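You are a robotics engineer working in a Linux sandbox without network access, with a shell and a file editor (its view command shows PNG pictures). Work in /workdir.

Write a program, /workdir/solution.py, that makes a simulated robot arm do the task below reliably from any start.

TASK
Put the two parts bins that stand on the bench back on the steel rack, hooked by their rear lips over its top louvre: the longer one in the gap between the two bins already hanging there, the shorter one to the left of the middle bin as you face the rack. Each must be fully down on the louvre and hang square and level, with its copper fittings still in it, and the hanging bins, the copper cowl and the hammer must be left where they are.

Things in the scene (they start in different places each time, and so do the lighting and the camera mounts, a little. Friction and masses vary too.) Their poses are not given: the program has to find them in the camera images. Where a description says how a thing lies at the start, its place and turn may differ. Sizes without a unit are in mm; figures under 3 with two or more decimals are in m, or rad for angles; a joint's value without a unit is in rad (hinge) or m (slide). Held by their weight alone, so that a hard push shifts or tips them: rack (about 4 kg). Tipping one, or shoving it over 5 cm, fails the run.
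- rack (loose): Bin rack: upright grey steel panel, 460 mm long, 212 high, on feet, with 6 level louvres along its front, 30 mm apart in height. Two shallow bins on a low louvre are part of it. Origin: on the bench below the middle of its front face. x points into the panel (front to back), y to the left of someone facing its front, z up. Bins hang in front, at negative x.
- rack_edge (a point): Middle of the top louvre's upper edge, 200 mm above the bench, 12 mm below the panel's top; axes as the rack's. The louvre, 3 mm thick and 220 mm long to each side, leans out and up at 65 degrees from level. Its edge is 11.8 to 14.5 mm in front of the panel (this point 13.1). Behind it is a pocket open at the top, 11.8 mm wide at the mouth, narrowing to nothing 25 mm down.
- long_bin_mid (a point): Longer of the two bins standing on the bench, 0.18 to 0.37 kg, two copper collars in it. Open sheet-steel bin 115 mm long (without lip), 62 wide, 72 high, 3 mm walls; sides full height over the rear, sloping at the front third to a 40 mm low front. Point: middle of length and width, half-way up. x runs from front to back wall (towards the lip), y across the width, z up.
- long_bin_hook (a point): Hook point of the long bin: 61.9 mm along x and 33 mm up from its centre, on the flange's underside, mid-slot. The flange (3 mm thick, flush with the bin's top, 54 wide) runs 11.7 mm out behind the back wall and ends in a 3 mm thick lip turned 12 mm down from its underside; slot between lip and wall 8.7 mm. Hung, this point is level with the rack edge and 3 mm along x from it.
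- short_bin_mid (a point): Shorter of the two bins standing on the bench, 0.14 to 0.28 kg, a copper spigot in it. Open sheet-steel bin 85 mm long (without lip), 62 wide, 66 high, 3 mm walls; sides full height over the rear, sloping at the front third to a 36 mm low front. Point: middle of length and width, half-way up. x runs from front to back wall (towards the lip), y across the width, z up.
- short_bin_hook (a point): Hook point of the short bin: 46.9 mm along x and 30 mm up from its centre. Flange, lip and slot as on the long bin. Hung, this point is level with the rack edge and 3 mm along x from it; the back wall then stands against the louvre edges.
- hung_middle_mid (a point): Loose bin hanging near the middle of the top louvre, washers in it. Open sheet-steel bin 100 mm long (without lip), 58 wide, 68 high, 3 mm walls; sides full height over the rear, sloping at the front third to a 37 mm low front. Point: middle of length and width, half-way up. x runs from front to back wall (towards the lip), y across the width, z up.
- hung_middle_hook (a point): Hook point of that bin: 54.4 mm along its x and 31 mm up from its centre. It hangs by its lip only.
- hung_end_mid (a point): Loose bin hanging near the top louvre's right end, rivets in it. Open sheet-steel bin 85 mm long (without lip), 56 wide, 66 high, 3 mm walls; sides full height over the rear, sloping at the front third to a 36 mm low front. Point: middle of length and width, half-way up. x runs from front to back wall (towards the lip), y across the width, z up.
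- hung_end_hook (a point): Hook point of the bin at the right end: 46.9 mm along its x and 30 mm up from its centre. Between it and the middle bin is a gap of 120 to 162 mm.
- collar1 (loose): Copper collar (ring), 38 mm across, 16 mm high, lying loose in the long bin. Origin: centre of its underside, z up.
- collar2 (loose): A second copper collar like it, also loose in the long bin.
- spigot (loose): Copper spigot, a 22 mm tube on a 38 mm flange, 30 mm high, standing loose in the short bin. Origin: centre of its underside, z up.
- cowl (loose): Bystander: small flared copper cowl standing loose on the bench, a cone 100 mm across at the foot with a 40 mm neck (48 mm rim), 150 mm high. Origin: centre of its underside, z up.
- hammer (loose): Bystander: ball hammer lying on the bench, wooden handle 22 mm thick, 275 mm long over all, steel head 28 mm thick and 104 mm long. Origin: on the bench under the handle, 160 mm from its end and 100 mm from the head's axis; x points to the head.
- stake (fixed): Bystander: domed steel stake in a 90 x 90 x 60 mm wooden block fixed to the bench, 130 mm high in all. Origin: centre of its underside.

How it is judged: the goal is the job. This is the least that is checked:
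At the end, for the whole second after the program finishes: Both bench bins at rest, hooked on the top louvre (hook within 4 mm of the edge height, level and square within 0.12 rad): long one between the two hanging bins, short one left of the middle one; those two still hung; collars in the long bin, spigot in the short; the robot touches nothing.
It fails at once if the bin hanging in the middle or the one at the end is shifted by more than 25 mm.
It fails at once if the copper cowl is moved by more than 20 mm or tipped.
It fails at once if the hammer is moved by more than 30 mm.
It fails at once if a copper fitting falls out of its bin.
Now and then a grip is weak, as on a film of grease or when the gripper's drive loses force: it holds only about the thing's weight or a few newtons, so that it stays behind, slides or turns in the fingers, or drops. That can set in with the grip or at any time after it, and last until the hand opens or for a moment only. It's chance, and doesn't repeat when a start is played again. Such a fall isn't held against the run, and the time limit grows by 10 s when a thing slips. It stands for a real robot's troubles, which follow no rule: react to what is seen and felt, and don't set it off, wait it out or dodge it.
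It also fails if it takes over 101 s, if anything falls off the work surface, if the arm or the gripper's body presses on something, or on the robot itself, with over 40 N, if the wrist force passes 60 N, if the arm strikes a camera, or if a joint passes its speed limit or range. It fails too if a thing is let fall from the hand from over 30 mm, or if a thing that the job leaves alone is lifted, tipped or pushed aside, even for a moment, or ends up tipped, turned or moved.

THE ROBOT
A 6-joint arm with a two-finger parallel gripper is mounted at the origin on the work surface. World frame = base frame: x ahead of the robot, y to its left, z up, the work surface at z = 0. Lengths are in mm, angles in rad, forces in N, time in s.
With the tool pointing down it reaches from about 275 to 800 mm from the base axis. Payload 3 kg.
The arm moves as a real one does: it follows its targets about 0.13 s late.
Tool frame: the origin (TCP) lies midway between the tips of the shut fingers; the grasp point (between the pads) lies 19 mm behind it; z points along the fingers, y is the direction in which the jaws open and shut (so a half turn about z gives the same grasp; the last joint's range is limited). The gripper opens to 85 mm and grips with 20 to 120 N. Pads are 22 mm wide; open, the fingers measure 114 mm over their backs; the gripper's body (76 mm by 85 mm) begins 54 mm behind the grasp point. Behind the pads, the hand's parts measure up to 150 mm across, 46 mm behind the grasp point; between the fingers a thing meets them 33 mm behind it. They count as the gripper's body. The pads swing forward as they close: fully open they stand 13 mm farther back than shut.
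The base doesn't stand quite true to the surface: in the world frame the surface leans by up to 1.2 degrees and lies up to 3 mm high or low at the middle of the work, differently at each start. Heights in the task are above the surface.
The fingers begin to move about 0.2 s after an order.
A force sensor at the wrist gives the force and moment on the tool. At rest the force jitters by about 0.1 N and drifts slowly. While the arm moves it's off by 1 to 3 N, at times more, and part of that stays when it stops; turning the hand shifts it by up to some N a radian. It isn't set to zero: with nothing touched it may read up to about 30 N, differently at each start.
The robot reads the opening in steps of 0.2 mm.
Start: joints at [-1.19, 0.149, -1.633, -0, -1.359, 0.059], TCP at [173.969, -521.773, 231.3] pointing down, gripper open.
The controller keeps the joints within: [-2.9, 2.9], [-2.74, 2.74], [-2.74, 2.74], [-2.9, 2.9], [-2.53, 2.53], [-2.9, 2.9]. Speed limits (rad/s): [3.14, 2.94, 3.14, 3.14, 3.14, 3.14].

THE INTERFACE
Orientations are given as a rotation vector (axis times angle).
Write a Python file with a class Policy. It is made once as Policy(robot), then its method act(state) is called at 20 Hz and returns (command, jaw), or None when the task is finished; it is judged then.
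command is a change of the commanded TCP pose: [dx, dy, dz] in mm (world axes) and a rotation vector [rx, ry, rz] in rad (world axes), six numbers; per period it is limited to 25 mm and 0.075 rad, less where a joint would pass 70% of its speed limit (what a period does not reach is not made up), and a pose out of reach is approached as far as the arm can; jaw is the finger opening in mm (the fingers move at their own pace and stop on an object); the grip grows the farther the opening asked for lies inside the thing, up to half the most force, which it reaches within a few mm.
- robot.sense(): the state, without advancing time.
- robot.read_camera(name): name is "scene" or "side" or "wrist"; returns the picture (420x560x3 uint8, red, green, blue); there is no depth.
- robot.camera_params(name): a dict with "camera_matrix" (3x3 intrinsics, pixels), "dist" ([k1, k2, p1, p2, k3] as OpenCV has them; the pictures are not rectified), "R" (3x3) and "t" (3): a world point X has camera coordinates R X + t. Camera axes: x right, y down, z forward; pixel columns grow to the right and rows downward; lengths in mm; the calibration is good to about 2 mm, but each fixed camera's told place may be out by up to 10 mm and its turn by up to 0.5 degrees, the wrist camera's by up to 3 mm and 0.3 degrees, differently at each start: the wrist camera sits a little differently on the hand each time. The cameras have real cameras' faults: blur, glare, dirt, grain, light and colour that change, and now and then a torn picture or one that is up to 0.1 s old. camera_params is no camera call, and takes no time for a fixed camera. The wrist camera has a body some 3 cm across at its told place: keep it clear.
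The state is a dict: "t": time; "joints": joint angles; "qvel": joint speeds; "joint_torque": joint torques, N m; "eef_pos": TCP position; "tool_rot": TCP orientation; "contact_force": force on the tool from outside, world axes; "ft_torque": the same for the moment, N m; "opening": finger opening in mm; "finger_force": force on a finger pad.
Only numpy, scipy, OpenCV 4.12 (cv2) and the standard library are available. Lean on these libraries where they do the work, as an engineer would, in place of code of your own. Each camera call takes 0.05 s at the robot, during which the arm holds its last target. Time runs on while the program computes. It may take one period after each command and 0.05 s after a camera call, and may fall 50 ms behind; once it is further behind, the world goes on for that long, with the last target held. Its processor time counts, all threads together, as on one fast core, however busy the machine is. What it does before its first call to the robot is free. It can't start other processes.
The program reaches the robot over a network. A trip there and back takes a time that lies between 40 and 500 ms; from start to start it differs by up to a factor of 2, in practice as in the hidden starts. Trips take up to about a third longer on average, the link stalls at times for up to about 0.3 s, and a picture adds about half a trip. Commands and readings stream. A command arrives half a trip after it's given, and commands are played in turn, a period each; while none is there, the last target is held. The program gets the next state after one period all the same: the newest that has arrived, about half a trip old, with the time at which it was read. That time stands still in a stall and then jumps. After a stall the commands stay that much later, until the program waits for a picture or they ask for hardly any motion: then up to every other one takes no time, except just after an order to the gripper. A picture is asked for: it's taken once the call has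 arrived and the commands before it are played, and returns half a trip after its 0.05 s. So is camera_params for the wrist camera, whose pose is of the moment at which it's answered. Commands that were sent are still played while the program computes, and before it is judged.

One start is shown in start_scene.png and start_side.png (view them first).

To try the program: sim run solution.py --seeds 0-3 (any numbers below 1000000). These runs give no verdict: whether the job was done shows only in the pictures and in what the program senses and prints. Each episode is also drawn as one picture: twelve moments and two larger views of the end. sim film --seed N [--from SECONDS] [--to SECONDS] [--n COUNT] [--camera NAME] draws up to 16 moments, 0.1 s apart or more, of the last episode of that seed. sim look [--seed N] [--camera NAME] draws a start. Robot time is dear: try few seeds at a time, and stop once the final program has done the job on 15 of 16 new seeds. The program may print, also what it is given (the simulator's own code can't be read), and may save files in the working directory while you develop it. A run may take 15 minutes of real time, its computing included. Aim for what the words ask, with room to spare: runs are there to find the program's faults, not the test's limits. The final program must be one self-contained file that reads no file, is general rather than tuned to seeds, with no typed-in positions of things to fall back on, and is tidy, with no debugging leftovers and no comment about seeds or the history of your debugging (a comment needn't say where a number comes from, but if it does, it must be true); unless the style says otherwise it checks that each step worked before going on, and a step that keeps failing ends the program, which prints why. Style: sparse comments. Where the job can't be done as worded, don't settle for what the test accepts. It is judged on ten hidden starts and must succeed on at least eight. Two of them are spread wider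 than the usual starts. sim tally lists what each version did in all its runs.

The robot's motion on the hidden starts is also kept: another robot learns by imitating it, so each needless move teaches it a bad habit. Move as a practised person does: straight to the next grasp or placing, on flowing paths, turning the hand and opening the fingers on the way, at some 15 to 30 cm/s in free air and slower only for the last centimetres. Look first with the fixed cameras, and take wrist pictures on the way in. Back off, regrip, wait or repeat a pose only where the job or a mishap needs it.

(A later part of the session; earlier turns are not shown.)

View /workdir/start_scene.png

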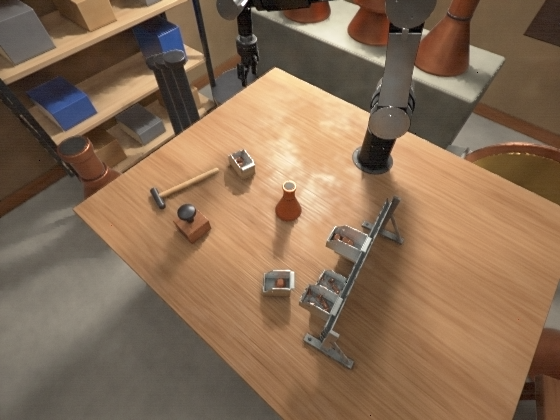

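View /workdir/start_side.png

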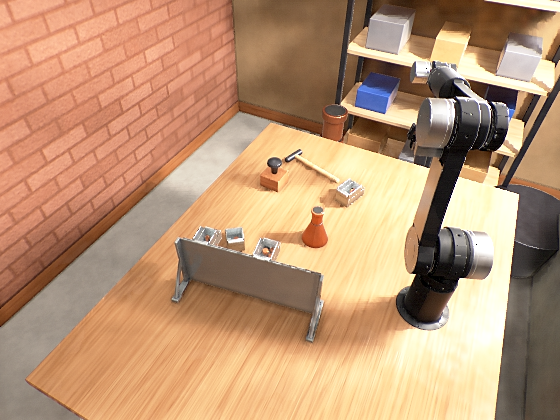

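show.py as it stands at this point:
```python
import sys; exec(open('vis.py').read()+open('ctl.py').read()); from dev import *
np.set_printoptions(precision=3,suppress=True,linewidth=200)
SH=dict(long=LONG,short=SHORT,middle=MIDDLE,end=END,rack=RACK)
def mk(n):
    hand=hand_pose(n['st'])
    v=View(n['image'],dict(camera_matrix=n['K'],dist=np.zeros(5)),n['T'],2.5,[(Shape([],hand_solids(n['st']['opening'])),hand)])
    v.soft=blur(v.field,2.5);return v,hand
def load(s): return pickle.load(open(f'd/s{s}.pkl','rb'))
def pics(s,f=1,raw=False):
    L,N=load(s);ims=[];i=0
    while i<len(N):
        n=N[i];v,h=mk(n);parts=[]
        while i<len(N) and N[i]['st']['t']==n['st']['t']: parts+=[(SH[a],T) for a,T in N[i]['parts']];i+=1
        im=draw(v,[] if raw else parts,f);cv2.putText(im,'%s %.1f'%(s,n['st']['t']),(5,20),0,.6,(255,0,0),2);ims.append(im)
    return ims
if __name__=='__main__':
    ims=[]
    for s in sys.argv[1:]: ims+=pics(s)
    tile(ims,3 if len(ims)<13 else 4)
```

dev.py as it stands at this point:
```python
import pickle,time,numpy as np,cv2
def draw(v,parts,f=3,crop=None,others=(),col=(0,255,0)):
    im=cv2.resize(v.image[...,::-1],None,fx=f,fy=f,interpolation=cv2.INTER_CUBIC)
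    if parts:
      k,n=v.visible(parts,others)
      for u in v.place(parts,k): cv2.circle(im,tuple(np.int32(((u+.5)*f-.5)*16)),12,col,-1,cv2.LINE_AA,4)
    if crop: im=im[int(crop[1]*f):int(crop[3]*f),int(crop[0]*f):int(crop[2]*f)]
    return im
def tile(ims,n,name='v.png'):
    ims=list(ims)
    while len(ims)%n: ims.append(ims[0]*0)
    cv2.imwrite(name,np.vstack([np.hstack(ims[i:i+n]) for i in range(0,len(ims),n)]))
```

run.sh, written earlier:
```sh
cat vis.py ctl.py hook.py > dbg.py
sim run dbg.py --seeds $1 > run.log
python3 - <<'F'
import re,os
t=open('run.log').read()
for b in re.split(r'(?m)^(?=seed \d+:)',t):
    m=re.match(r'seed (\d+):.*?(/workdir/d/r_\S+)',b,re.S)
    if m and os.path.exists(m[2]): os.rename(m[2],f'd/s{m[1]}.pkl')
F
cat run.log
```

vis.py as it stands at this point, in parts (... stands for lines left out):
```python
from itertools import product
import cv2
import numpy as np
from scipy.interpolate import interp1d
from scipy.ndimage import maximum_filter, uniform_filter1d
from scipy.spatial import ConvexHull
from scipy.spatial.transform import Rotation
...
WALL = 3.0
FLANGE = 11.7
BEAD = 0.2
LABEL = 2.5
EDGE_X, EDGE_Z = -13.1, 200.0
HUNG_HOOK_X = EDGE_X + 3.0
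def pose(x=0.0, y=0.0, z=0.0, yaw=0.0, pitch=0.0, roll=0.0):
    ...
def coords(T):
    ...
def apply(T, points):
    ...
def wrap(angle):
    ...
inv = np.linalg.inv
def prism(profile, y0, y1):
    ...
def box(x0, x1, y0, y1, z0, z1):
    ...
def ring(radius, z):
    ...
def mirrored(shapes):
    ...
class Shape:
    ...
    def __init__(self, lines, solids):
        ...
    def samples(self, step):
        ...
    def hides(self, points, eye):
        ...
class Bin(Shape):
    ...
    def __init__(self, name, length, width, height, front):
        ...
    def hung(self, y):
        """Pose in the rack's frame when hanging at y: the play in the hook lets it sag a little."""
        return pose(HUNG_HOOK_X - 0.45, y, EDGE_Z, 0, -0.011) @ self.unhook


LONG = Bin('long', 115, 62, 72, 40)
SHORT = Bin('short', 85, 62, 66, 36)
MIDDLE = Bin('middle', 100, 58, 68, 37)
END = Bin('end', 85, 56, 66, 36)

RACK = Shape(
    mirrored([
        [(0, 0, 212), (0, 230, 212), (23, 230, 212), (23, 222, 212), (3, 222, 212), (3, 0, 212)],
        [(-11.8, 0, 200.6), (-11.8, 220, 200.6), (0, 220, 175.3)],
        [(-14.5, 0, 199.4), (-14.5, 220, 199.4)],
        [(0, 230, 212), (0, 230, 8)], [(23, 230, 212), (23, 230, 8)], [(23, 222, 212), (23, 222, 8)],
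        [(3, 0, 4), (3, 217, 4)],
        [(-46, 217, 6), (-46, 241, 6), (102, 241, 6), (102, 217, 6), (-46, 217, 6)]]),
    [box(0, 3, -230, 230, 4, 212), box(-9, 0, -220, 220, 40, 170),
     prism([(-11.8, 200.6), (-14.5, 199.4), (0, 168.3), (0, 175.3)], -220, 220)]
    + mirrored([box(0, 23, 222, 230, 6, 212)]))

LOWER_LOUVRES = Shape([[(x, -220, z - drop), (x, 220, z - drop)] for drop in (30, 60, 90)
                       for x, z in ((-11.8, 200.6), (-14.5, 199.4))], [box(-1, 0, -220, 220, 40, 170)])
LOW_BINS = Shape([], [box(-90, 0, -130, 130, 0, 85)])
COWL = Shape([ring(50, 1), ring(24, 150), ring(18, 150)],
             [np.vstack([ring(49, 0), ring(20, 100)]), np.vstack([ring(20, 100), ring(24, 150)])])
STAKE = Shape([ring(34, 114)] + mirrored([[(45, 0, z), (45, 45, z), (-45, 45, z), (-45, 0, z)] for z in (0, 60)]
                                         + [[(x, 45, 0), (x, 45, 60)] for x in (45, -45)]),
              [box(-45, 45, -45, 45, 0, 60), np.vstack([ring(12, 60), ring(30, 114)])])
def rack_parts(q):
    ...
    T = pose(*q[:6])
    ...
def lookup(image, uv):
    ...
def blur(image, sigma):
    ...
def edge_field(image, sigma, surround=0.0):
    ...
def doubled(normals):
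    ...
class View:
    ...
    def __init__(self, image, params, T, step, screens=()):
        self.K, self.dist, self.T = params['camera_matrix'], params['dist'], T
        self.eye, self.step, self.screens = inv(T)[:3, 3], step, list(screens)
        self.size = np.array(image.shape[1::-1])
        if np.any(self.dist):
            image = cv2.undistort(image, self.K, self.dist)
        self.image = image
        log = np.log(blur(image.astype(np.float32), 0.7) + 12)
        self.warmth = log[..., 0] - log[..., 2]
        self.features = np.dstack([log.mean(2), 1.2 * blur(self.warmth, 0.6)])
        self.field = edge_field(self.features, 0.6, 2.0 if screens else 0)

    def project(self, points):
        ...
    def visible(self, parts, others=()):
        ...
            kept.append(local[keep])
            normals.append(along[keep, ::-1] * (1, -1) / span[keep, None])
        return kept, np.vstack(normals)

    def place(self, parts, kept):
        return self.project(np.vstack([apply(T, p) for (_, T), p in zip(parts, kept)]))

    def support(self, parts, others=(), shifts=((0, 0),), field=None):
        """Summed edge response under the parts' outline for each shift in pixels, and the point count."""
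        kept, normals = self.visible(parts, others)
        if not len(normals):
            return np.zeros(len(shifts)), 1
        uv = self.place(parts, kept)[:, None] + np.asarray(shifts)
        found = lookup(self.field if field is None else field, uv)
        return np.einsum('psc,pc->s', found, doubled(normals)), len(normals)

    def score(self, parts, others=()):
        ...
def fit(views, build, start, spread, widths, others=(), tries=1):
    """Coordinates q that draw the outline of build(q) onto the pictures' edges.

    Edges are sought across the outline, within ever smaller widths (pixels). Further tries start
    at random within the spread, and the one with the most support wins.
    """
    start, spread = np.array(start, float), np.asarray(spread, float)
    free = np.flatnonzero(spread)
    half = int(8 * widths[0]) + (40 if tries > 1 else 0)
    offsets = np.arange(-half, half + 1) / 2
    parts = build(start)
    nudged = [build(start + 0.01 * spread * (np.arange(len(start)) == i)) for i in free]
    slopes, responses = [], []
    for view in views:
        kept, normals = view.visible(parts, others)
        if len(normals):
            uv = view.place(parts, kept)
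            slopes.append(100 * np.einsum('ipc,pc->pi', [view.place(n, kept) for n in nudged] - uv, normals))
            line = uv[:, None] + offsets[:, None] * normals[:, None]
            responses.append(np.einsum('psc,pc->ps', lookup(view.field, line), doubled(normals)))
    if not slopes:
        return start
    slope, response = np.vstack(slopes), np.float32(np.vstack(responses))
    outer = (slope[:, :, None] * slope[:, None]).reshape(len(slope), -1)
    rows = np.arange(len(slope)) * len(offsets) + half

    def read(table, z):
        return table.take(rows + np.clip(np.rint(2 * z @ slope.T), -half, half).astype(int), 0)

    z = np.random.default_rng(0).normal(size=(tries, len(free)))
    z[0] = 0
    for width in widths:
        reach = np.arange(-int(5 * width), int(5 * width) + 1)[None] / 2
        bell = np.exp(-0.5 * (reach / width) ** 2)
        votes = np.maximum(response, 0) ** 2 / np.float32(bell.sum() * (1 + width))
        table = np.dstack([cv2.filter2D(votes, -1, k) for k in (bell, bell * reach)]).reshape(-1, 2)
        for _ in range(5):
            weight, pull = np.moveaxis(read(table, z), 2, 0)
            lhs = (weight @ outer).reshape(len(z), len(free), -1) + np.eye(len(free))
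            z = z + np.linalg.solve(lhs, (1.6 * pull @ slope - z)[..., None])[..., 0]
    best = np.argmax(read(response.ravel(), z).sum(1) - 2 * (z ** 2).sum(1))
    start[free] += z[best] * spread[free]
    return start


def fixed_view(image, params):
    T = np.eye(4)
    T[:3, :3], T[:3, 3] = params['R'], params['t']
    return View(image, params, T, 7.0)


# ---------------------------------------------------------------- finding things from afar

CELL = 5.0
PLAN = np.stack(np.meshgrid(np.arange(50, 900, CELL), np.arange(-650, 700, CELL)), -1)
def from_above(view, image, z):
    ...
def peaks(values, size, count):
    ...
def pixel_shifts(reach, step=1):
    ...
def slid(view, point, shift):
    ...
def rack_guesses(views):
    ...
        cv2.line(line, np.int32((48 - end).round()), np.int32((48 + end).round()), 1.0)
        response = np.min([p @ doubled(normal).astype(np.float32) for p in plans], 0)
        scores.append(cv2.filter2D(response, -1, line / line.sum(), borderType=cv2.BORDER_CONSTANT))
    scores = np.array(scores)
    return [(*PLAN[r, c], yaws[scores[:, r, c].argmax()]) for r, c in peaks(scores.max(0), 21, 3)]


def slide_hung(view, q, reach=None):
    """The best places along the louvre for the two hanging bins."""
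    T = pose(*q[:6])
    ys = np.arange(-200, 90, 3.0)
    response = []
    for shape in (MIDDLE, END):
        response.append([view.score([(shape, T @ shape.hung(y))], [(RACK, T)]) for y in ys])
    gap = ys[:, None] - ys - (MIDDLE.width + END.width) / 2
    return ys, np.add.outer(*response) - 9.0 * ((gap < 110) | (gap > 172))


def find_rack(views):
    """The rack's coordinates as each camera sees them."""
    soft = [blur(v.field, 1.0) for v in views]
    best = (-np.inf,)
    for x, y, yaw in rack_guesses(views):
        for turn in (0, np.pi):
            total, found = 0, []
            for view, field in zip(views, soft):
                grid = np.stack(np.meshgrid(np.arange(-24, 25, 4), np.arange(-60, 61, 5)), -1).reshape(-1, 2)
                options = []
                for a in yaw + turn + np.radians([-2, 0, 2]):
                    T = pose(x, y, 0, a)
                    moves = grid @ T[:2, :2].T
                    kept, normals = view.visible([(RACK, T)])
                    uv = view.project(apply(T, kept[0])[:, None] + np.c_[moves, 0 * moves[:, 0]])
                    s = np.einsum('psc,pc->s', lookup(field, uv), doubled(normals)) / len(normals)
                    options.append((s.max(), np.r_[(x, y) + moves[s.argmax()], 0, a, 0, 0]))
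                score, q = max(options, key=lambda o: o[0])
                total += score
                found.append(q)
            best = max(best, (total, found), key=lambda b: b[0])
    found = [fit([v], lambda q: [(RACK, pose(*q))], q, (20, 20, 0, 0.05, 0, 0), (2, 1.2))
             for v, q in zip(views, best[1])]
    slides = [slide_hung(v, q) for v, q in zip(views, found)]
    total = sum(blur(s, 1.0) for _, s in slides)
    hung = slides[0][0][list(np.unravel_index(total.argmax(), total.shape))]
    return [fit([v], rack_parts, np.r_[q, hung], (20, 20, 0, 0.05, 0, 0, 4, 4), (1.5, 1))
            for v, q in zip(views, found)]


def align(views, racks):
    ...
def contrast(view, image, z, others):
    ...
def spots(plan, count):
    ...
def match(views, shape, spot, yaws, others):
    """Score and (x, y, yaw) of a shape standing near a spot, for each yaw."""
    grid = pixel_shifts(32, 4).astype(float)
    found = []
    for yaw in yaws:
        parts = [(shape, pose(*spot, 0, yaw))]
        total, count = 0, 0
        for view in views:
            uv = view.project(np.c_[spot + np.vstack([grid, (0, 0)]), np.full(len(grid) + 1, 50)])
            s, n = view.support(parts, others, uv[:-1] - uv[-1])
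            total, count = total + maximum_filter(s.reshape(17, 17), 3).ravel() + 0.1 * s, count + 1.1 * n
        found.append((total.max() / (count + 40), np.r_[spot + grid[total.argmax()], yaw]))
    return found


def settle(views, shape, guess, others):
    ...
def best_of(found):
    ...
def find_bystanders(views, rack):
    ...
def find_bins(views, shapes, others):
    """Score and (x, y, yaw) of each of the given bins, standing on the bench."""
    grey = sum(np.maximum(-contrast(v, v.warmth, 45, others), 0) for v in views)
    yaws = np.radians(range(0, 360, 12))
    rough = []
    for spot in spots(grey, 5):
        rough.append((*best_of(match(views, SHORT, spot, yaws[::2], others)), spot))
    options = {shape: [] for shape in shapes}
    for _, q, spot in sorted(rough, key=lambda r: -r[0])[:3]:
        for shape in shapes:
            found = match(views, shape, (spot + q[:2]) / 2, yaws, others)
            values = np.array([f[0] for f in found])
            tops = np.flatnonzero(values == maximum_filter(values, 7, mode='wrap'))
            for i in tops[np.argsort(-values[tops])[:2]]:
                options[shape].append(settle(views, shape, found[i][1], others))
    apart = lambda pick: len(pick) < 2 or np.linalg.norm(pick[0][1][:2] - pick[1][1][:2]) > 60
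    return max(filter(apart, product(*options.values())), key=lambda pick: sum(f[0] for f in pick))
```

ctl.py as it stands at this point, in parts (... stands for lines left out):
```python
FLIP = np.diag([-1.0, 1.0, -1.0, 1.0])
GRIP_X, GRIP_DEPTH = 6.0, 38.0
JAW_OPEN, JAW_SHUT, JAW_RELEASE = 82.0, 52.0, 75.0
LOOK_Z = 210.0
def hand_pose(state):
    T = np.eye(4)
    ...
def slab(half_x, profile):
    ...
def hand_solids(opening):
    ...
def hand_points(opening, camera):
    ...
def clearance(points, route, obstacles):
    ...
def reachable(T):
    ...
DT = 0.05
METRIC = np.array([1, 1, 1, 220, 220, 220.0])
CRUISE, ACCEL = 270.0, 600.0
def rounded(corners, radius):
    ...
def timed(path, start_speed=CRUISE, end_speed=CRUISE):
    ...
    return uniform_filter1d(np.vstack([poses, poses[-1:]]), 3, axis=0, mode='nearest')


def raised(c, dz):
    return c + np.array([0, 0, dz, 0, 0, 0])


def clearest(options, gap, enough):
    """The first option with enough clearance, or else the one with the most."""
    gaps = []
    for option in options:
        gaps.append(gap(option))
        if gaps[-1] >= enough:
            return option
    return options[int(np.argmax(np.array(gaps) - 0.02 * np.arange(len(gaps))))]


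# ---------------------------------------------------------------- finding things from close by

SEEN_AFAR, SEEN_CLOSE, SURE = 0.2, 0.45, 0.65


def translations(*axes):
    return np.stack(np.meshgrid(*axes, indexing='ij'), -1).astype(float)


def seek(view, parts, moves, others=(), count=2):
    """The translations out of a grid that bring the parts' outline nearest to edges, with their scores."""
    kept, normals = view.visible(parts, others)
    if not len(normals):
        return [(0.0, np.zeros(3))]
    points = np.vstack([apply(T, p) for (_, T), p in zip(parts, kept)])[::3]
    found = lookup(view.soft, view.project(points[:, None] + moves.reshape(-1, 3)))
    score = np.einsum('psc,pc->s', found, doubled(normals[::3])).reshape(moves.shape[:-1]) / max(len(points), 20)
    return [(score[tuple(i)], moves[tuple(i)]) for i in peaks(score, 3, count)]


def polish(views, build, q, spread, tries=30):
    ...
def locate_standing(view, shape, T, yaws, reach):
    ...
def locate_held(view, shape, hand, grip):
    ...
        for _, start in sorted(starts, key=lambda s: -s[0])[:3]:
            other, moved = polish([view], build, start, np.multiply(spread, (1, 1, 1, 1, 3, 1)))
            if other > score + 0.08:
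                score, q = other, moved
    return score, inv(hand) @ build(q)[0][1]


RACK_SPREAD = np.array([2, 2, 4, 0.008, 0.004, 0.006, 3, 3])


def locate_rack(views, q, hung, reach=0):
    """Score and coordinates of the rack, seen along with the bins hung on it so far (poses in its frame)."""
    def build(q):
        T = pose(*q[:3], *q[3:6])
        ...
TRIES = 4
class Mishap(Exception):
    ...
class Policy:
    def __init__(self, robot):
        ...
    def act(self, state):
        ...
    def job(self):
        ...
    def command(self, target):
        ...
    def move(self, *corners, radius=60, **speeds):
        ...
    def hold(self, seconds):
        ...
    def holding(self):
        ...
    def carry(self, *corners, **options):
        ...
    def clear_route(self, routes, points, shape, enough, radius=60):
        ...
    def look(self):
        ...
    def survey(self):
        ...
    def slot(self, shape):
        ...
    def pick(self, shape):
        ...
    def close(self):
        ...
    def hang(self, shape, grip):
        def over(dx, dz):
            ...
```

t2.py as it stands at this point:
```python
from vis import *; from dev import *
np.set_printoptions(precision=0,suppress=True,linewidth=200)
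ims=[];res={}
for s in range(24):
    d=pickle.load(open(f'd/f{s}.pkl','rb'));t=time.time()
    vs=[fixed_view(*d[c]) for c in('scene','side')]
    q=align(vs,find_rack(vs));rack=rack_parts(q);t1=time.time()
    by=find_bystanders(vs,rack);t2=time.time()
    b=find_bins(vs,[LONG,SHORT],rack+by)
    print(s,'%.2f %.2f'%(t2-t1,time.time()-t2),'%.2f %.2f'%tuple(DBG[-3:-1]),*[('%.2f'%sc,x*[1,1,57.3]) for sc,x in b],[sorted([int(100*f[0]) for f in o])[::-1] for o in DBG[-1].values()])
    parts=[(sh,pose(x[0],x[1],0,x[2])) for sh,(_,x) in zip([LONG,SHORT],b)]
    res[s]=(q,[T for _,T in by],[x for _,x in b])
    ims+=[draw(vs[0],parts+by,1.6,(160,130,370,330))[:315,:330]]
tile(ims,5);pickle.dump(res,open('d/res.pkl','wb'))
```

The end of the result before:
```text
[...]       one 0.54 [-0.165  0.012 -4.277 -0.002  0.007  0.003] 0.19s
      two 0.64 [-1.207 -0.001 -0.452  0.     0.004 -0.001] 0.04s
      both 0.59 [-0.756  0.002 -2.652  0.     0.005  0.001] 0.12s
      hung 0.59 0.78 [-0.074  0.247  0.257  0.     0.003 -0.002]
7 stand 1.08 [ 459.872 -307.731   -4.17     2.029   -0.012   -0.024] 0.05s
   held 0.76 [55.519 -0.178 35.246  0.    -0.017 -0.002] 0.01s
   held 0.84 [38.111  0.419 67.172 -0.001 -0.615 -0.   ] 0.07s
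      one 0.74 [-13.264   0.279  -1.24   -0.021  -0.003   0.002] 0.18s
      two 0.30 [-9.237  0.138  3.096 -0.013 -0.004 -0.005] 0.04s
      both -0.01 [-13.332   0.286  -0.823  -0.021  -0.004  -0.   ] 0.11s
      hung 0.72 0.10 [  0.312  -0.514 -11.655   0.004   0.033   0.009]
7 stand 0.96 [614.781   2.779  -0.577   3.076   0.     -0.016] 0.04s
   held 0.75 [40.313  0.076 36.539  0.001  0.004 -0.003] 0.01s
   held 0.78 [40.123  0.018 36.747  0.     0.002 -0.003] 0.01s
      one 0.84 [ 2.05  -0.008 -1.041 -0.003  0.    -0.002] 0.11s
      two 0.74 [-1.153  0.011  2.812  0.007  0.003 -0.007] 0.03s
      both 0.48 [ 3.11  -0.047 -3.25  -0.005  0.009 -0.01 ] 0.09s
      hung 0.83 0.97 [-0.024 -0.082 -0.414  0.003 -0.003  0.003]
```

```bash
cd /workdir; cat > t10.py <<'E'
from show import *
for s in sys.argv[1:]:
    L,N=load(s);hung=[];vs=[]
    for i,n in enumerate(N):
        v,h=mk(n)
        if n['tag']=='stand': sh=SH[n['parts'][0][0]];g0=inv(pose(GRIP_X,0,sh.height-GRIP_DEPTH+2));vs=[]
        if n['tag']=='held': sc,g=locate_held(v,sh,h,g0);hg=h@g
        if n['tag']=='rack': v.screens.append((sh,hg));q=n['a'][1];vs.append((v,n))
        if n['tag']=='hung':
            T=n['parts'][0][1]
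            v.screens.append((sh,T));sc,q=locate_rack([v],q,hung,6)
            for w,m in vs+[(v,n)]:
                R=pose(*q[:6]);parts=rack_parts(q)+[(LOWER_LOUVRES,R)]+[(a,R@P) for a,P in hung]
                sc,d=polish([w],lambda d:[(a,R@pose(*d)@inv(R)@P) for a,P in parts],np.zeros(3),(2,2,3))
                t=m['st']['t'];k=max(j for j,x in enumerate(L) if x[0]['t']<t)
                print(s,m['tag'],'%.2f'%sc,d,'dt %.2f'%(t-L[k][0]['t']),'pos-target',(m['st']['eef_pos']-L[k][1][:3])@R[:3,:3],np.abs(m['st']['qvel']).max().round(3))
            y=(inv(pose(*q[:6]))@T)[1,3];hung.append((sh,sh.hung(y)))
E
python3 t10.py 2 4 5 6 7
```

```text
2 rack 0.65 [ 2.672 -0.052 -1.347] dt 0.43 pos-target [-1.433  0.008  1.656] 0.021
2 rack 0.60 [-0.13  -0.678 -0.496] dt 0.35 pos-target [-0.126 -0.271  1.127] 0.006
2 hung 0.68 [ 0.009 -0.032  0.05 ] dt 0.38 pos-target [ 0.17   0.268 -0.232] 0.003
2 rack 0.68 [ 1.625 -0.925 -0.839] dt 0.47 pos-target [-1.173  1.135  0.824] 0.017
2 rack 0.67 [-0.097 -0.865 -1.424] dt 0.42 pos-target [ 0.073 -0.241  1.173] 0.004
2 hung 0.76 [ 0.076 -0.099 -0.099] dt 0.42 pos-target [-0.405  0.305 -0.278] 0.003
4 rack 0.74 [ 0.721 -1.117 -0.659] dt 0.46 pos-target [-0.06   0.577  0.686] 0.006
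4 rack 0.50 [-0.387 -1.108 -0.976] dt 0.49 pos-target [-0.35  -0.239  1.08 ] 0.006
4 hung 0.67 [ 0.061  0.068 -0.053] dt 0.44 pos-target [-0.143  0.016  0.11 ] 0.032
4 rack 0.77 [ 0.876  0.797 -1.957] dt 0.52 pos-target [-1.924 -1.244  2.166] 0.009
4 rack 0.65 [-0.308 -1.087 -1.21 ] dt 0.42 pos-target [0.564 0.302 1.048] 0.029
4 hung 0.76 [-0.031  0.047  0.084] dt 0.54 pos-target [-0.411  0.197 -0.15 ] 0.004
5 rack 0.85 [ 0.994 -1.181 -0.779] dt 0.50 pos-target [-0.473  0.632  0.7  ] 0.008
5 rack 0.69 [ 0.575 -0.513 -0.78 ] dt 0.47 pos-target [ 0.364 -0.071  1.185] 0.009
5 hung 0.79 [ 0.016  0.02  -0.037] dt 0.48 pos-target [-0.452  0.13  -0.076] 0.003
5 rack 0.66 [ 3.425 -0.059 -3.349] dt 0.42 pos-target [-2.634  0.024  2.765] 0.024
5 rack 0.70 [-0.055 -1.076 -0.723] dt 0.50 pos-target [-0.246 -0.297  1.167] 0.007
5 hung 0.73 [-0.03  -0.007 -0.004] dt 0.47 pos-target [0.115 0.304 0.044] 0.007
6 rack 0.72 [ 0.984 -1.394 -1.178] dt 0.65 pos-target [-0.571  0.665  0.646] 0.008
6 rack 0.66 [ 0.022 -0.792 -0.707] dt 0.53 pos-target [-0.187 -0.316  1.068] 0.003
6 hung 0.71 [-0.03   0.014  0.04 ] dt 0.52 pos-target [-0.252  0.09  -0.13 ] 0.007
6 rack 0.51 [-0.175  0.635 -3.854] dt 0.52 pos-target [-0.627  0.49   1.504] 0.012
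6 rack 0.63 [-1.193 -0.366 -0.831] dt 0.51 pos-target [-0.252 -0.116  1.09 ] 0.012
6 hung 0.61 [ 0.076  0.036 -0.089] dt 0.77 pos-target [-0.402 -0.058  0.46 ] 0.007
7 rack 0.55 [-9.233  2.167 -1.388] dt 0.74 pos-target [-0.704 -0.038  1.154] 0.005
7 rack 0.61 [ 0.348 -0.38   0.372] dt 0.43 pos-target [ 0.912 -1.389  5.846] 0.003
7 hung 0.72 [-0.052  0.041 -0.07 ] dt 0.38 pos-target [0.175 0.297 0.075] 0.004
7 rack 0.71 [ 1.674  0.504 -0.432] dt 0.43 pos-target [-1.028 -2.153  3.2  ] 0.023
7 rack 0.70 [-0.208 -1.621 -0.699] dt 0.40 pos-target [0.035 0.237 1.111] 0.005
7 hung 0.82 [-0.031 -0.037 -0.082] dt 0.42 pos-target [-0.321  0.3   -0.135] 0.018
```

```bash
cd /workdir; python3 - <<'E'
s=open('vis.py').read()
s=s.replace("np.vstack([ring(12, 60), ring(30, 114)])","np.vstack([ring(12, 60), ring(31, 114), ring(15, 130)])")
s=s.replace('''def fixed_view(image, params):
    T = np.eye(4)
    T[:3, :3], T[:3, 3] = params['R'], params['t']
    return View(image, params, T, 7.0)
''','''def extrinsics(params):
    return np.r_[np.c_[params['R'], params['t']], [[0, 0, 0, 1]]]


def fixed_view(image, params):
    return View(image, params, extrinsics(params), 7.0)
''')
s=s.replace("""    return max(filter(apart, product(*options.values())), key=lambda pick: sum(f[0] for f in pick))""",
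"""    picks = [pick for pick in product(*options.values()) if apart(pick)]
    pick = max(picks, key=lambda pick: sum(f[0] for f in pick), default=[(0.0, np.zeros(3))] * len(shapes))
    return min(f[0] for f in pick), {shape: pose(q[0], q[1], 0, q[2]) for shape, (_, q) in zip(shapes, pick)}""")
s=s.replace('''"""Score and (x, y, yaw) of each of the given bins, standing on the bench."""''','''"""The poses of the given bins, standing on the bench, after the lowest of their scores."""''')
s=s.replace("def slide_hung(view, q, reach=None):","def slide_hung(view, q):")
open('vis.py','w').write(s)

s=open('ctl.py').read()
a=s.index("def clearest");b=s.index("# ---------------------------------------------------------------- finding things from close")
s=s[:a]+s[b:]
s=s.replace("SEEN_AFAR, SEEN_CLOSE, SURE = 0.2, 0.45, 0.65","SEEN_AFAR, SEEN, SURE = 0.22, 0.42, 0.65")
a=s.index("RACK_SPREAD =")
s=s[:a]+'''RACK_LAYOUT = (2, 2, 4, 0.008, 0.004, 0.006, 3, 3)
RACK_PLACE = (1.5, 1.5, 2, 0.001, 0, 0, 0, 0)


def locate_rack(view, q, hung, spread, reach):
    """Score and coordinates of the rack, seen along with the bins hung on it so far (poses in its frame)."""
    def build(q):
        T = pose(*q[:6])
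        return rack_parts(q) + [(LOWER_LOUVRES, T)] + [(shape, T @ P) for shape, P in hung.items()]

    r = np.arange(-reach, reach + 1, 2)
    moves = seek(view, build(q), translations(r, r, r[::2] / 2))
    return best_of([polish([view], build, q + np.r_[move, np.zeros(5)], spread, 40) for _, move in moves])


# ---------------------------------------------------------------- the job

MAX_MISHAPS = 5
FIRM = 40.0


class Mishap(Exception):
    """A step did not work."""


class Policy:
    def __init__(self, robot):
        self.robot = robot
        self.state = None
        self.hung = {}
        self.lost = None
        self.steps = self.job()

    def act(self, state):
        self.state = state
        return next(self.steps, None)

    def job(self):
        self.target, self.jaw = reachable(hand_pose(self.state)), JAW_OPEN
        self.home = self.target
        if not any(self.survey() for _ in range(4)):
            print('Stopped: the fixed cameras do not show the rack and both bins.')
            return
        mishaps = 0
        while self.bins:
            shape = self.lost or min(self.bins, key=lambda s: np.linalg.norm(self.bins[s][:3, 3] - self.target[:3]))
            try:
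                if self.lost:
                    yield from self.find_again(shape)
                yield from self.pick(shape)
                yield from self.bring(shape)
                yield from self.hook_on(shape)
                yield from self.let_go(shape)
            except Mishap as why:
                print(f'The {shape.name} bin {why}.')
                mishaps += 1
                if mishaps > MAX_MISHAPS:
                    print('Stopped: that was one mishap too many.')
                    return
        print('Both bins hang on the top louvre.')

    # Moving

    def command(self, target):
        turn = Rotation.from_matrix(pose(*target)[:3, :3] @ pose(*self.target)[:3, :3].T).as_rotvec()
        step = np.r_[target[:3] - self.target[:3], turn]
        self.target = np.array(target)
        return step, self.jaw

    def move(self, *corners, radius=60, until=lambda: False, **speeds):
        """Follows a route; brakes on it and returns False as soon as `until` holds."""
        poses = timed(rounded([self.target, *corners], radius), **speeds)
        for i, target in enumerate(poses):
            yield self.command(target)
            if until():
                ahead = np.minimum(i + np.array([0.7, 1.1, 1.25]), len(poses) - 1)
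                for target in interp1d(range(len(poses)), poses, axis=0)(ahead):
                    yield self.command(target)
                return False
        return True

    def hold(self, seconds):
        for _ in range(round(seconds / DT)):
            yield self.command(self.target)

    def empty(self):
        return self.state['opening'] < JAW_SHUT + 5

    def carry(self, shape, *corners, **options):
        yield from self.move(*corners, until=self.empty, **options)
        self.check_held(shape)

    def check_held(self, shape):
        if self.empty():
            if np.linalg.norm((hand_pose(self.state) @ self.grip - self.bins[shape])[:3, 3]) > 90:
                self.lost = shape
            raise Mishap('slipped out of the fingers')

    def obstacles(self, shape):
        T = pose(*self.rack[:6])
        return (rack_parts(self.rack) + self.bystanders + [(LOW_BINS, T)]
                + [(other, T @ P) for other, P in self.hung.items()]
                + [part for part in self.bins.items() if part[0] is not shape])

    def outline(self, opening, held=None):
        points = hand_points(opening, self.mount[:3, 3])
        return np.vstack([points, apply(self.grip, held.samples(15)[0])]) if held else points

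    def clear_route(self, routes, points, shape, enough, radius=60):
        """Clearance of, and the first of the routes that keeps enough of it; failing that, the clearest."""
        obstacles, found = self.obstacles(shape), []
        ends = max(clearance(points, [self.target, route[-1]], obstacles) for route in routes[::len(routes) - 1])
        for route in routes:
            gap = clearance(points, rounded([self.target, *route], radius)[::-12], obstacles)
            if gap >= min(enough, max(ends - 2, 4)):
                return gap, route
            found.append((gap, route))
        return next(f for f in found if f[0] >= best_of(found)[0] - 1.5)

    # Looking

    def fixed_views(self):
        return [fixed_view(self.robot.read_camera(n), self.robot.camera_params(n)) for n in ('scene', 'side')]

    def survey(self):
        views = self.fixed_views()
        self.lens = self.robot.camera_params('wrist')
        self.mount = inv(extrinsics(self.lens) @ hand_pose(self.robot.sense()))
        self.rack = align(views, find_rack(views))
        parts = rack_parts(self.rack)
        self.bystanders = find_bystanders(views, parts)
        score, self.bins = find_bins(views, (LONG, SHORT), parts + self.bystanders)
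        return min(score, *(view.score(parts) for view in views)) > SEEN_AFAR

    def find_again(self, shape):
        """Looks for a dropped bin with the fixed cameras, and takes the arm out of their way if need be."""
        self.jaw = JAW_RELEASE
        yield from self.hold(0.3)
        for hidden in (False, True):
            if hidden:
                yield from self.move(*[np.r_[c[:2], 300, c[3:]] for c in (self.target, self.home)])
            others = [part for part in self.obstacles(shape) if part[0] is not LOW_BINS]
            score, found = find_bins(self.fixed_views(), (shape,), others)
            if score > SEEN_AFAR + 0.08 * (not hidden):
                self.bins.update(found)
                self.lost = None
                return
        raise Mishap('is not to be seen standing on the bench')

    def observe(self, locate):
        """Score and result of locate(view, hand) on a wrist picture; a poor picture is taken again."""
        yield from self.hold(0.15)
        found = []
        while len(found) < 3 and not any(f[0] > SEEN for f in found):
            image = self.robot.read_camera('wrist')
            self.state = self.robot.sense()
            hand = hand_pose(self.state)
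            fingers = Shape([], hand_solids(self.state['opening']))
            found.append(locate(View(image, self.lens, inv(hand @ self.mount), 2.5, [(fingers, hand)]), hand))
        return best_of(found)

    def observe_rack(self, shape, spread, reach):
        """Updates the bin's pose in the hand and the rack's coordinates."""
        def locate(view, hand):
            if self.empty():
                return 1.0, self.grip, self.rack
            held, grip = locate_held(view, shape, hand, self.grip)
            self.note('held', view, [(shape, hand @ grip)], held, coords(grip))
            view.screens.append((shape, hand @ grip))
            seen, rack = locate_rack(view, self.rack, self.hung, spread, reach)
            self.note('rack', view, rack_parts(rack), seen, rack, coords(pose(*rack[:6]) @ pose(-13, 0, 200)))
            return min(held, seen), grip, rack

        score, self.grip, rack = yield from self.observe(locate)
        self.check_held(shape)
        if score < SEEN:
            yield from self.set_down(shape, 'could not be made out together with the rack')
        self.rack = rack
        gap = clearance(self.outline(JAW_RELEASE), [self.over(shape, 0, 0)], self.obstacles(shape))
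        if gap < 0 or abs(coords(self.grip)[4]) > 0.5:
            yield from self.set_down(shape, 'has shifted too far in the fingers')

    def slot(self, shape):
        """Where the bin is to hang."""
        middle, end = self.rack[6:]
        if shape is LONG:
            y = (middle - MIDDLE.width / 2 + end + END.width / 2) / 2
        else:
            y = middle + MIDDLE.width / 2 + 36 + shape.width / 2
        return pose(*self.rack[:6]) @ shape.hung(y)

    def over(self, shape, dx, dz):
        """Hand coordinates that put the hook dx towards the panel from its seat, and dz above it."""
        return reachable(self.slot(shape) @ shape.hook @ pose(dx, 0, dz) @ shape.unhook @ inv(self.grip))

    # The steps

    def sight(self, shape):
        """Goes to above a bin and measures its pose."""
        def locate(view, _):
            guess = self.bins[shape]
            options = [(*locate_standing(view, shape, guess, np.radians([-10, -5, 0, 5, 10]), 30), shape)]
            if options[0][0] < SURE:
                yaws = np.radians(range(0, 360, 10))
                options += [(*locate_standing(view, other, guess, yaws, 60), other) for other in self.bins]
            self.note('stand', view, [(best_of(options)[2], best_of(options)[1])], best_of(options)[0], coords(best_of(options)[1]))
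            return best_of(options)

        above = reachable(self.bins[shape] @ pose(GRIP_X))
        above[2], above[4:] = max(LOOK_Z, above[2] + 110), 0
        high = [np.r_[c[:2], max(c[2], 245), c[3:]] for c in (self.target, above)]
        routes = [[above], high[1:], [high[0], above], high]
        yield from self.move(*self.clear_route(routes, self.outline(self.jaw), shape, 20)[1])
        score, T, seen = yield from self.observe(locate)
        if score < SEEN + 0.1:
            self.lost = shape
            raise Mishap('does not stand where it was expected')
        if seen is not shape:
            self.bins = {shape: self.bins[seen], seen: T}
            raise Mishap('was mistaken for the other one')
        self.bins[shape] = T

    def pick(self, shape):
        """Grips a bin by its sides, above its centre of mass."""
        self.jaw = JAW_RELEASE if self.bins[shape][2, 3] > 60 or self.target[2] < LOOK_Z else JAW_OPEN
        for _ in range(2):
            yield from self.sight(shape)
            c = coords(self.bins[shape])
            if abs(reachable(self.bins[shape])[3] - self.target[3]) < 0.4:
                break
        self.jaw = JAW_RELEASE if c[2] > 60 else JAW_OPEN
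        routes = []
        for lean in (0, -0.2, -0.4):
            down = reachable(pose(*c[:4]) @ pose(GRIP_X, 0, shape.height - 14, 0, lean) @ pose(0, 0, 14 - GRIP_DEPTH))
            for dx in (0, -20, 20, -40, 40, -60):
                beside = down + np.r_[dx * np.cos(c[3]), dx * np.sin(c[3]), np.zeros(4)]
                top = min(self.target[2] - down[2] - 30, 150) if dx or lean else 0.5 * (self.target[2] - down[2])
                routes.append([raised(beside, top), raised(beside, 8), down])
        gap, route = self.clear_route(routes, self.outline(self.jaw), shape, 8, 30)
        print('gap', gap, [r is route for r in routes].index(True))
        if gap < -6:
            raise Mishap('stands where the hand has no room')
        yield from self.move(*route, radius=30, end_speed=80)

        # The hand rises a little as the pads swing forward, so that they don't press the bin down.
        self.grip = inv(pose(*raised(self.target, 1))) @ self.bins[shape]
        self.jaw = JAW_SHUT
        for i in range(30):
            yield self.command(raised(self.target, 0.7 * (i < 7)))
            if i >= 7 and not self.empty() and self.state['finger_force'] > FIRM:
                return
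        self.jaw = JAW_RELEASE
        yield from self.hold(0.4)
        raise Mishap('was not gripped firmly')

    def bring(self, shape):
        """Carries the bin to above its place, and measures the rack's layout from there."""
        goal = self.over(shape, -10, 98)
        away = -pose(*self.rack[:6])[:3, 0]
        heights = [z for z in (120, 170, 220, 270) if z > self.target[2] + 60]
        routes = [[self.target + np.r_[away * back + (0, 0, z - self.target[2]), 0, 0, 0], goal]
                  for back in (0, 40, 80) for z in heights]
        gap, route = self.clear_route(routes, self.outline(shape.width, shape), shape, 25)
        print('gap', gap, [r is route for r in routes].index(True))
        yield from self.carry(shape, *route, start_speed=100, end_speed=120)
        yield from self.observe_rack(shape, RACK_LAYOUT, 18)

    def hook_on(self, shape):
        """Lowers the lip into the pocket until the flange bears on the louvre."""
        over = lambda dx, dz: self.over(shape, dx, dz)
        route = [over(-14, 82), over(-12, 26)]
        for _ in range(3):
            yield from self.carry(shape, *route, radius=20, end_speed=100)
            yield from self.observe_rack(shape, RACK_PLACE, 6)
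            axes, unloaded = pose(*self.rack[:6])[:3, :3], self.state['contact_force']
            force = lambda: (self.state['contact_force'] - unloaded) @ axes
            height = lambda: self.state['eef_pos'][2] - over(0, 0)[2]
            stop = lambda: self.empty() or force()[2] > 7
            if (yield from self.move(over(-7, 22), over(-2.6, 16), over(-2.4, 9), over(-0.4, 2), radius=4,
                                     until=stop, start_speed=60, end_speed=25)):
                while not stop() and self.target[2] > over(0, -7)[2]:
                    yield self.command(self.target + np.r_[axes @ (0.01 * force()[0], 0, -0.3), 0, 0, 0])
            self.check_held(shape)
            print('seat', force(), self.state['finger_force'], coords(inv(self.slot(shape) @ shape.hook) @ hand_pose(self.state) @ self.grip @ shape.hook))
            if force()[2] > 7 and abs(height()) < 4.5:
                return
            if height() < 4.5 and (yield from self.seated(shape)):
                return
            route = [raised(self.target, max(5, over(0, 22)[2] - self.target[2])), over(-10, 26)]
        yield from self.set_down(shape, 'does not go down on the louvre')

    def seated(self, shape):
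        """Whether the hook is seen in its seat: a weak grip slides instead of passing the force on."""
        score, self.grip = yield from self.observe(lambda view, hand: locate_held(view, shape, hand, self.grip))
        miss = (inv(self.slot(shape) @ shape.hook) @ hand_pose(self.state) @ self.grip @ shape.hook)[:3, 3]
        return score > SEEN and abs(miss[0]) < 3 and abs(miss[2]) < 4

    def let_go(self, shape):
        """Opens the hand, rises, and checks that the bin hangs fully down, square and level."""
        def locate(view, _):
            T = self.slot(shape)
            view.screens.append((shape, T))
            _, rack = locate_rack(view, self.rack, self.hung, RACK_LAYOUT, 4)
            view.screens.pop()
            seat = pose(*rack[:6]) @ shape.hung((inv(pose(*rack[:6])) @ T)[1, 3]) @ shape.hook
            build = lambda q: [(shape, seat @ pose(*q) @ shape.unhook)]
            score, miss = polish([view], build, np.zeros(6), (2, 2, 3, 0.02, 0.03, 0.02), 60)
            self.note('hung', view, build(miss), score, miss, _)
            return score, miss, rack, build(miss)[0][1]

        self.jaw = JAW_RELEASE
        yield from self.move(raised(self.target, 1))
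        yield from self.hold(0.3)
        yield from self.move(raised(self.target, 80), start_speed=70, end_speed=120)
        score, miss, self.rack, self.bins[shape] = yield from self.observe(locate)
        if score < SEEN:
            self.lost = shape
            raise Mishap('did not stay on the rack')
        if abs(miss[2]) > 3 or np.abs(miss[3:]).max() > 0.08:
            raise Mishap('is not fully down on the louvre')
        self.hung[shape] = inv(pose(*self.rack[:6])) @ self.bins.pop(shape)

    def set_down(self, shape, why):
        """Takes the bin back to where it was picked up, to be gripped afresh."""
        down = raised(reachable(self.bins[shape] @ inv(self.grip)), 5)
        high = [np.r_[c[:2], 280, c[3:]] for c in (self.target, down)]
        yield from self.carry(shape, *high, raised(down, 50))
        yield from self.hold(0.5)
        self.check_held(shape)
        yield from self.carry(shape, down, end_speed=50)
        self.jaw = JAW_RELEASE
        yield from self.hold(0.5)
        raise Mishap(why)
'''
s=s.replace("lookup(view.soft,","lookup(view.soft,")
open('ctl.py','w').write(s)
s=open('vis.py').read()
s=s.replace("""        self.field = edge_field(self.features, 0.6, 2.0 if screens else 0)
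""","""        self.field = edge_field(self.features, 0.6, 2.0 if screens else 0)
        self.soft = blur(self.field, 2.5 if screens else 1.0)
""")
s=s.replace("    soft = [blur(v.field, 1.0) for v in views]\n","").replace("for view, field in zip(views, soft):","for view in views:").replace("lookup(field, uv), doubled","lookup(view.soft, uv), doubled")
s=s.replace(", shifts=((0, 0),), field=None):",", shifts=((0, 0),)):").replace("lookup(self.field if field is None else field, uv)","lookup(self.field, uv)")
open('vis.py','w').write(s)
E
sed -i 's/b=find_bins(vs,\[LONG,SHORT\],rack+by)/sc,b=find_bins(vs,[LONG,SHORT],rack+by)/' t2.py
cat > t2.py <<'E'
from vis import *; from dev import *
np.set_printoptions(precision=0,suppress=True,linewidth=200)
res=pickle.load(open('d/res.pkl','rb'))
for s in range(24):
    d=pickle.load(open(f'd/f{s}.pkl','rb'));t=time.time()
    vs=[fixed_view(*d[c]) for c in('scene','side')]
    q=align(vs,find_rack(vs));rack=rack_parts(q)
    by=find_bystanders(vs,rack)
    sc,b=find_bins(vs,[LONG,SHORT],rack+by)
    r=res[s]
    print(s,'%.2fs %.2f'%(time.time()-t,sc),(q-r[0])[[0,1,6,7]],[(T-U)[:2,3] for (_,T),U in zip(by,r[1])],[np.r_[T[:2,3]-x[:2],57*wrap(coords(T)[3]-x[2])] for T,x in zip(b.values(),r[2])])
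E
OMP_NUM_THREADS=1 python3 t2.py;  bash run.sh 7-10
```

```text
0 1.99s 0.36 [ 0. -0.  0.  0.] [array([ 0., -8.]), array([0., 0.])] [array([-0., -0., -0.]), array([-0., -0., -0.])]
1 2.16s 0.45 [-0.  0.  0. -0.] [array([0., 0.]), array([0., 0.])] [array([ 0.,  0., -0.]), array([-2.,  1., -8.])]
2 2.12s 0.40 [ 0. -0.  1.  1.] [array([0., 0.]), array([0., 0.])] [array([-2., -1., -6.]), array([-0., -0., -0.])]
3 1.99s 0.38 [ 0. -0.  0.  0.] [array([0., 0.]), array([0., 0.])] [array([0., 0., 0.]), array([-1.,  1., -0.])]
4 2.08s 0.33 [-0.  0. -0. -0.] [array([0., 0.]), array([  30., -358.])] [array([-1.,  0., -0.]), array([-0., -0., -0.])]
5 2.12s 0.43 [-0.  0.  0. -0.] [array([0., 0.]), array([0., 0.])] [array([-0.,  0.,  0.]), array([ 0., -0.,  0.])]
6 2.06s 0.41 [-0. -0.  0. -0.] [array([-4.,  0.]), array([0., 0.])] [array([-1.,  0., -0.]), array([-5., -2., -9.])]
7 2.15s 0.48 [ 0. -0.  0.  0.] [array([ 0., -8.]), array([0., 1.])] [array([ 0., -0., -0.]), array([ 0., -0., -0.])]
8 1.94s 0.42 [ 0. -0.  1.  0.] [array([0., 0.]), array([4., 0.])] [array([-0.,  0.,  0.]), array([0., 0., 0.])]
9 2.08s 0.35 [ 0.  0. -0. -0.] [array([0., 0.]), array([0., 0.])] [array([-0.,  1.,  0.]), array([-0.,  0.,  0.])]
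10 1.85s 0.33 [-0. -0.  0. -0.] [array([0., 0.]), array([0., 0.])] [array([ 1.,  0., -0.]), array([-1.,  0.,  0.])]
11 1.97s 0.48 [ 0. -0.  0.  1.] [array([0., 0.]), array([0., 0.])] [array([ 0., -0.,  0.]), array([0., 0., 0.])]
12 2.21s 0.44 [ 0.  0.  1. -0.] [array([0., 0.]), array([0., 0.])] [array([ 0.,  0., -0.]), array([-0.,  1., -0.])]
13 1.97s 0.38 [ 0. -0.  0. -0.] [array([0., 0.]), array([0., 0.])] [array([-0.,  1., -0.]), array([-0., -0., -0.])]
14 2.01s 0.44 [0. 0. 0. 0.] [array([0., 0.]), array([0., 0.])] [array([-0., -1., -0.]), array([-1., -0., -0.])]
15 1.85s 0.46 [-0. -0. -0. -0.] [array([0., 0.]), array([4., 0.])] [array([-0.,  0.,  0.]), array([-0., -0., -0.])]
16 1.91s 0.39 [-0. -0.  0.  0.] [array([ 0., -4.]), array([0., 0.])] [array([0., 1., 0.]), array([ 0.,  1., -0.])]
17 1.84s 0.44 [ 0. -0.  0.  0.] [array([0., 0.]), array([0., 0.])] [array([ 0., -0., -0.]), array([-1.,  1., -1.])]
18 1.83s 0.46 [-0.  0. -0.  0.] [array([0., 0.]), array([0., 0.])] [array([-0.,  1.,  0.]), array([-0., -0., -0.])]
19 1.99s 0.36 [0. 0. 0. 0.] [array([0., 0.]), array([0., 0.])] [array([ 1., -0.,  0.]), array([ 0., -0., -0.])]
20 1.95s 0.42 [-0.  0.  0. -0.] [array([0., 0.]), array([0., 0.])] [array([ 0., -0., -0.]), array([-0.,  0., -1.])]
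21 1.95s 0.31 [-0. -0. -0. -0.] [array([0., 0.]), array([4., 0.])] [array([-0., -0., -0.]), array([ 0., -0., -0.])]
22 1.82s 0.38 [ 0. -0. -0.  0.] [array([4., 4.]), array([0., 0.])] [array([-0.,  0.,  0.]), array([-0.,  0.,  0.])]
23 1.88s 0.41 [-0. -0.  0.  0.] [array([0., 0.]), array([0., 0.])] [array([-0.,  0., -0.]), array([ 1.,  0., -0.])]
seed 7: ran (33.75 s, 2.98 s of it while the program computed)
  peaks (forces smoothed over 0.04 s; joint_speed as a share of its limit): {'wrist_N': 23.64, 'joint_speed': 0.36}
  printed:
    /workdir/d/r_1799224661831223274.pkl
    5.4 stand 1.0831113350872448 [ 459.71  -307.907   -3.864    2.028   -0.011   -0.023]
    gap 110.0189308838802 0
    gap 27.19319959008982 3
    12.3 held 0.8385610793040756 [ -5.294  -0.381 -35.397   0.001  -0.018  -0.022]
    12.3 rack 0.7829602652122607 [ 443.637  407.853    8.05     1.778   -0.02    -0.012   37.365 -168.759] [444.887 390.687 207.732   1.778  -0.02   -0.012]
    13.8 held 0.8526665269197811 [ -5.339  -0.308 -35.381   0.001  -0.018  -0.021]
    13.8 rack 0.5948829881613457 [ 444.989  406.348    8.53     1.778   -0.02    -0.012   37.365 -168.759] [446.242 389.183 208.212   1.778  -0.02   -0.012]
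    seat [5.498 0.658 7.638] 66.67266011238098 [ 0.304 -0.248 -0.445  0.001 -0.    -0.002]
    17.8 hung 0.9452014020447014 [ 0.053 -0.506 -0.006  0.001  0.001  0.002] 0.6987648344981233
    20.8 stand 1.011917129206422 [614.754   3.226  -0.516   3.075   0.     -0.017]
    gap 112.21872753496268 0
    gap 32.21697457192177 3
    26.9 held 0.8505015661266964 [ -6.447  -0.439 -27.144  -0.001   0.001  -0.017]
    26.9 rack 0.7630971430877188 [ 443.292  408.517    6.497    1.774   -0.02    -0.019   36.345 -168.767] [443.039 391.126 206.163   1.774  -0.02   -0.019]
    28.4 held 0.8788773489862813 [ -6.389  -0.424 -27.29   -0.      0.     -0.016]
    28.4 rack 0.7036816756094085 [ 445.307  406.805    7.671    1.774   -0.02    -0.019   36.345 -168.767] [445.053 389.414 207.336   1.774  -0.02   -0.019]
    seat [2.073 1.823 9.311] 66.23674929141998 [-0.33  -0.412  0.405  0.     0.    -0.001]
    32.2 hung 0.9614681768672102 [-0.313 -0.156 -0.063  0.003 -0.     0.002] 0.8240874842224302
    Both bins hang on the top louvre.
seed 8: ran (33.63 s, 2.94 s of it while the program computed)
  peaks (forces smoothed over 0.04 s; joint_speed as a share of its limit): {'wrist_N': 28.05, 'joint_speed': 0.25}
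  printed:
    /workdir/d/r_1799224661780952058.pkl
    5.5 stand 1.0157523863765061 [ 431.97  -385.896    0.674    1.708   -0.001    0.001]
    gap 188.30111781038005 0
    gap 26.475359392284247 3
    12.1 held 0.8033266314980975 [ -5.49    0.83  -35.612  -0.001  -0.003   0.002]
    12.1 rack 0.7923469494613988 [ 453.284  225.668    1.706    1.967   -0.007   -0.001   25.394 -168.141] [458.648 212.399 201.617   1.967  -0.007  -0.001]
    13.8 held 0.8138501483525903 [ -5.528   0.831 -35.59   -0.002  -0.002   0.003]
    13.8 rack 0.6142185661209989 [ 454.103  225.513    1.535    1.967   -0.007   -0.001   25.394 -168.141] [459.469 212.245 201.445   1.967  -0.007  -0.001]
    seat [6.435 0.727 6.629] 66.89830541610718 [ 0.382 -0.314 -2.715  0.001  0.    -0.001]
    19.1 hung 0.8423707597756575 [ 0.213  0.415  0.23  -0.     0.005 -0.007] 0.761458992171828
    21.4 stand 0.9923570610062451 [527.394  -6.821  -0.508   2.252  -0.002  -0.001]
    gap 35.673742436134944 0
    gap 32.517186654051926 3
    26.6 held 0.8754795205519934 [ -5.02    0.615 -29.65   -0.002  -0.004   0.   ]
    26.6 rack 0.6830820025749437 [ 453.296  226.399   -1.491    1.969   -0.01     0.006   27.55  -168.081] [460.168 213.045 198.368   1.969  -0.01    0.006]
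    28.3 held 0.8880268374494895 [ -4.992   0.667 -29.696  -0.003  -0.004   0.002]
    28.3 rack 0.5514655416347506 [ 454.472  226.088   -1.834    1.967   -0.01     0.006   27.55  -168.081] [461.321 212.721 198.025   1.967  -0.01    0.006]
    seat [-2.734  1.834  8.074] 66.50833066552877 [-0.644 -0.156  1.764  0.     0.001 -0.001]
    32.1 hung 0.9308807366653251 [-0.032 -0.448  0.479 -0.001  0.009 -0.001] 0.7202204772731448
    Both bins hang on the top louvre.
seed 9: ran (35.23 s, 2.96 s of it while the program computed)
  peaks (forces smoothed over 0.04 s; joint_speed as a share of its limit): {'wrist_N': 23.47, 'joint_speed': 0.28}
  printed:
    /workdir/d/r_1799224661842697172.pkl
    5.7 stand 0.8021655537887672 [ 493.596 -236.145    0.498    2.474   -0.005    0.008]
    gap 50.06429713678055 0
    gap 16.423874423433972 1
    11.4 held 0.88775353124779 [ -4.799   3.095 -29.316  -0.001  -0.004   0.009]
    11.4 rack 0.7726815541448171 [ 481.835  338.406   -4.53     1.967    0.005    0.013   38.633 -167.869] [488.909 328.416 195.517   1.967   0.005   0.013]
    13.0 held 0.8910062409147695 [ -4.817   3.088 -29.331  -0.001  -0.006   0.009]
    13.0 rack 0.6609650024510668 [ 482.58   338.233   -3.767    1.967    0.005    0.013   38.633 -167.869] [489.656 328.245 196.281   1.967   0.005   0.013]
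    seat [3.708 1.207 7.463] 66.82520270347595 [-0.287 -0.274  0.413  0.     0.001 -0.001]
    16.9 hung 1.0035424055106508 [-0.283 -0.063  0.032  0.006 -0.006  0.003] 0.750230336603187
    19.6 stand 0.944702806023356 [615.985 -85.775  -4.464   2.578  -0.004   0.009]
    gap 107.87933559039708 0
    gap 27.27364849159767 3
    25.5 held 0.7902357585037936 [ -5.442   3.262 -33.519  -0.     -0.01    0.009]
    25.5 rack 0.607773549106505 [ 479.401  339.02    -4.992    1.967    0.002    0.017   36.903 -169.992] [487.476 328.644 194.998   1.967   0.002   0.017]
    27.3 held 0.6939118646657141 [ -5.559   3.241 -33.097   0.     -0.007   0.009]
    27.3 rack 0.6536235057386725 [ 481.086  338.006   -2.135    1.968    0.002    0.017   36.903 -169.992] [489.174 327.641 197.855   1.968   0.002   0.017]
    seat [ 1.534 -0.817  1.843] 66.3394271582365 [-2.724 -0.599  7.1   -0.001  0.001 -0.002]
    29.5 held 0.6963719626788634 [ -5.544   3.257 -33.038   0.     -0.008   0.01 ]
    29.5 rack 0.6250202382434183 [ 480.749  337.406   -2.13     1.968    0.002    0.017   36.903 -169.992] [488.835 327.039 197.86    1.968   0.002   0.017]
    seat [7.918 1.123 9.718] 67.19177417457104 [ 0.977 -0.39  -1.222  0.001  0.    -0.002]
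    33.7 hung 0.9807567344195711 [-0.634  0.086  0.526  0.003 -0.011 -0.004] 0.6694536953409532
    Both bins hang on the top louvre.
seed 10: ran (33.46 s, 2.99 s of it while the program computed)
  peaks (forces smoothed over 0.04 s; joint_speed as a share of its limit): {'wrist_N': 26.42, 'joint_speed': 0.37}
  printed:
    /workdir/d/r_1799224661674605572.pkl
    5.9 stand 0.8419439279079323 [ 444.343 -248.19    -1.978    2.939   -0.007   -0.011]
    gap 115.06597108175512 0
    gap 26.24483189474239 3
    12.2 held 0.7962533552648048 [ -4.888  -1.117 -35.099  -0.001  -0.023  -0.012]
    12.2 rack 0.8321906464166299 [ 544.836  231.314   -0.276    1.749   -0.015    0.008   21.835 -159.119] [549.231 215.826 199.498   1.749  -0.015   0.008]
    14.1 held 0.798567810947749 [ -4.855  -1.121 -35.18   -0.002  -0.023  -0.012]
    14.1 rack 0.6029605883616374 [ 545.811  229.643    1.455    1.75    -0.015    0.008   21.835 -159.119] [550.219 214.158 201.23    1.75   -0.015   0.008]
    seat [2.932 0.801 7.606] 66.93808559328318 [ 0.023 -0.243 -1.143  0.001  0.    -0.001]
    18.2 hung 0.841662295332263 [0.207 0.024 0.094 0.002 0.005 0.001] 0.7255448013039003
    20.6 stand 0.9397368156793996 [515.267  41.635  -1.921   2.876  -0.008  -0.01 ]
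    gap 10.443532780822352 5
    gap 18.483886251016315 8
    26.3 held 0.9520936632494625 [ -2.937  -0.921 -29.029  -0.002  -0.021  -0.009]
    26.3 rack 0.7481781953995463 [ 545.562  232.993    1.526    1.744   -0.011    0.003   21.708 -158.82 ] [548.821 218.039 201.363   1.744  -0.011   0.003]
    27.9 held 0.9092567004186259 [ -3.038  -0.928 -28.794  -0.001  -0.02   -0.008]
    27.9 rack 0.6686966335156048 [ 545.886  231.007    1.216    1.743   -0.011    0.003   21.708 -158.82 ] [549.122 216.048 201.053   1.743  -0.011   0.003]
    seat [3.707 2.085 8.582] 69.09024062566459 [-0.509 -0.374  0.444  0.001  0.002 -0.001]
    31.9 hung 0.9288760227064263 [ 0.039 -0.679  0.359  0.001  0.005  0.004] 0.7430553988872373
    Both bins hang on the top louvre.
seed 7 drawn, picture: /workdir/pics/film_36_7.png
seed 8 drawn, picture: /workdir/pics/film_36_8.png
seed 9 drawn, picture: /workdir/pics/film_36_9.png
seed 10 drawn, picture: /workdir/pics/film_36_10.png
4 run
```

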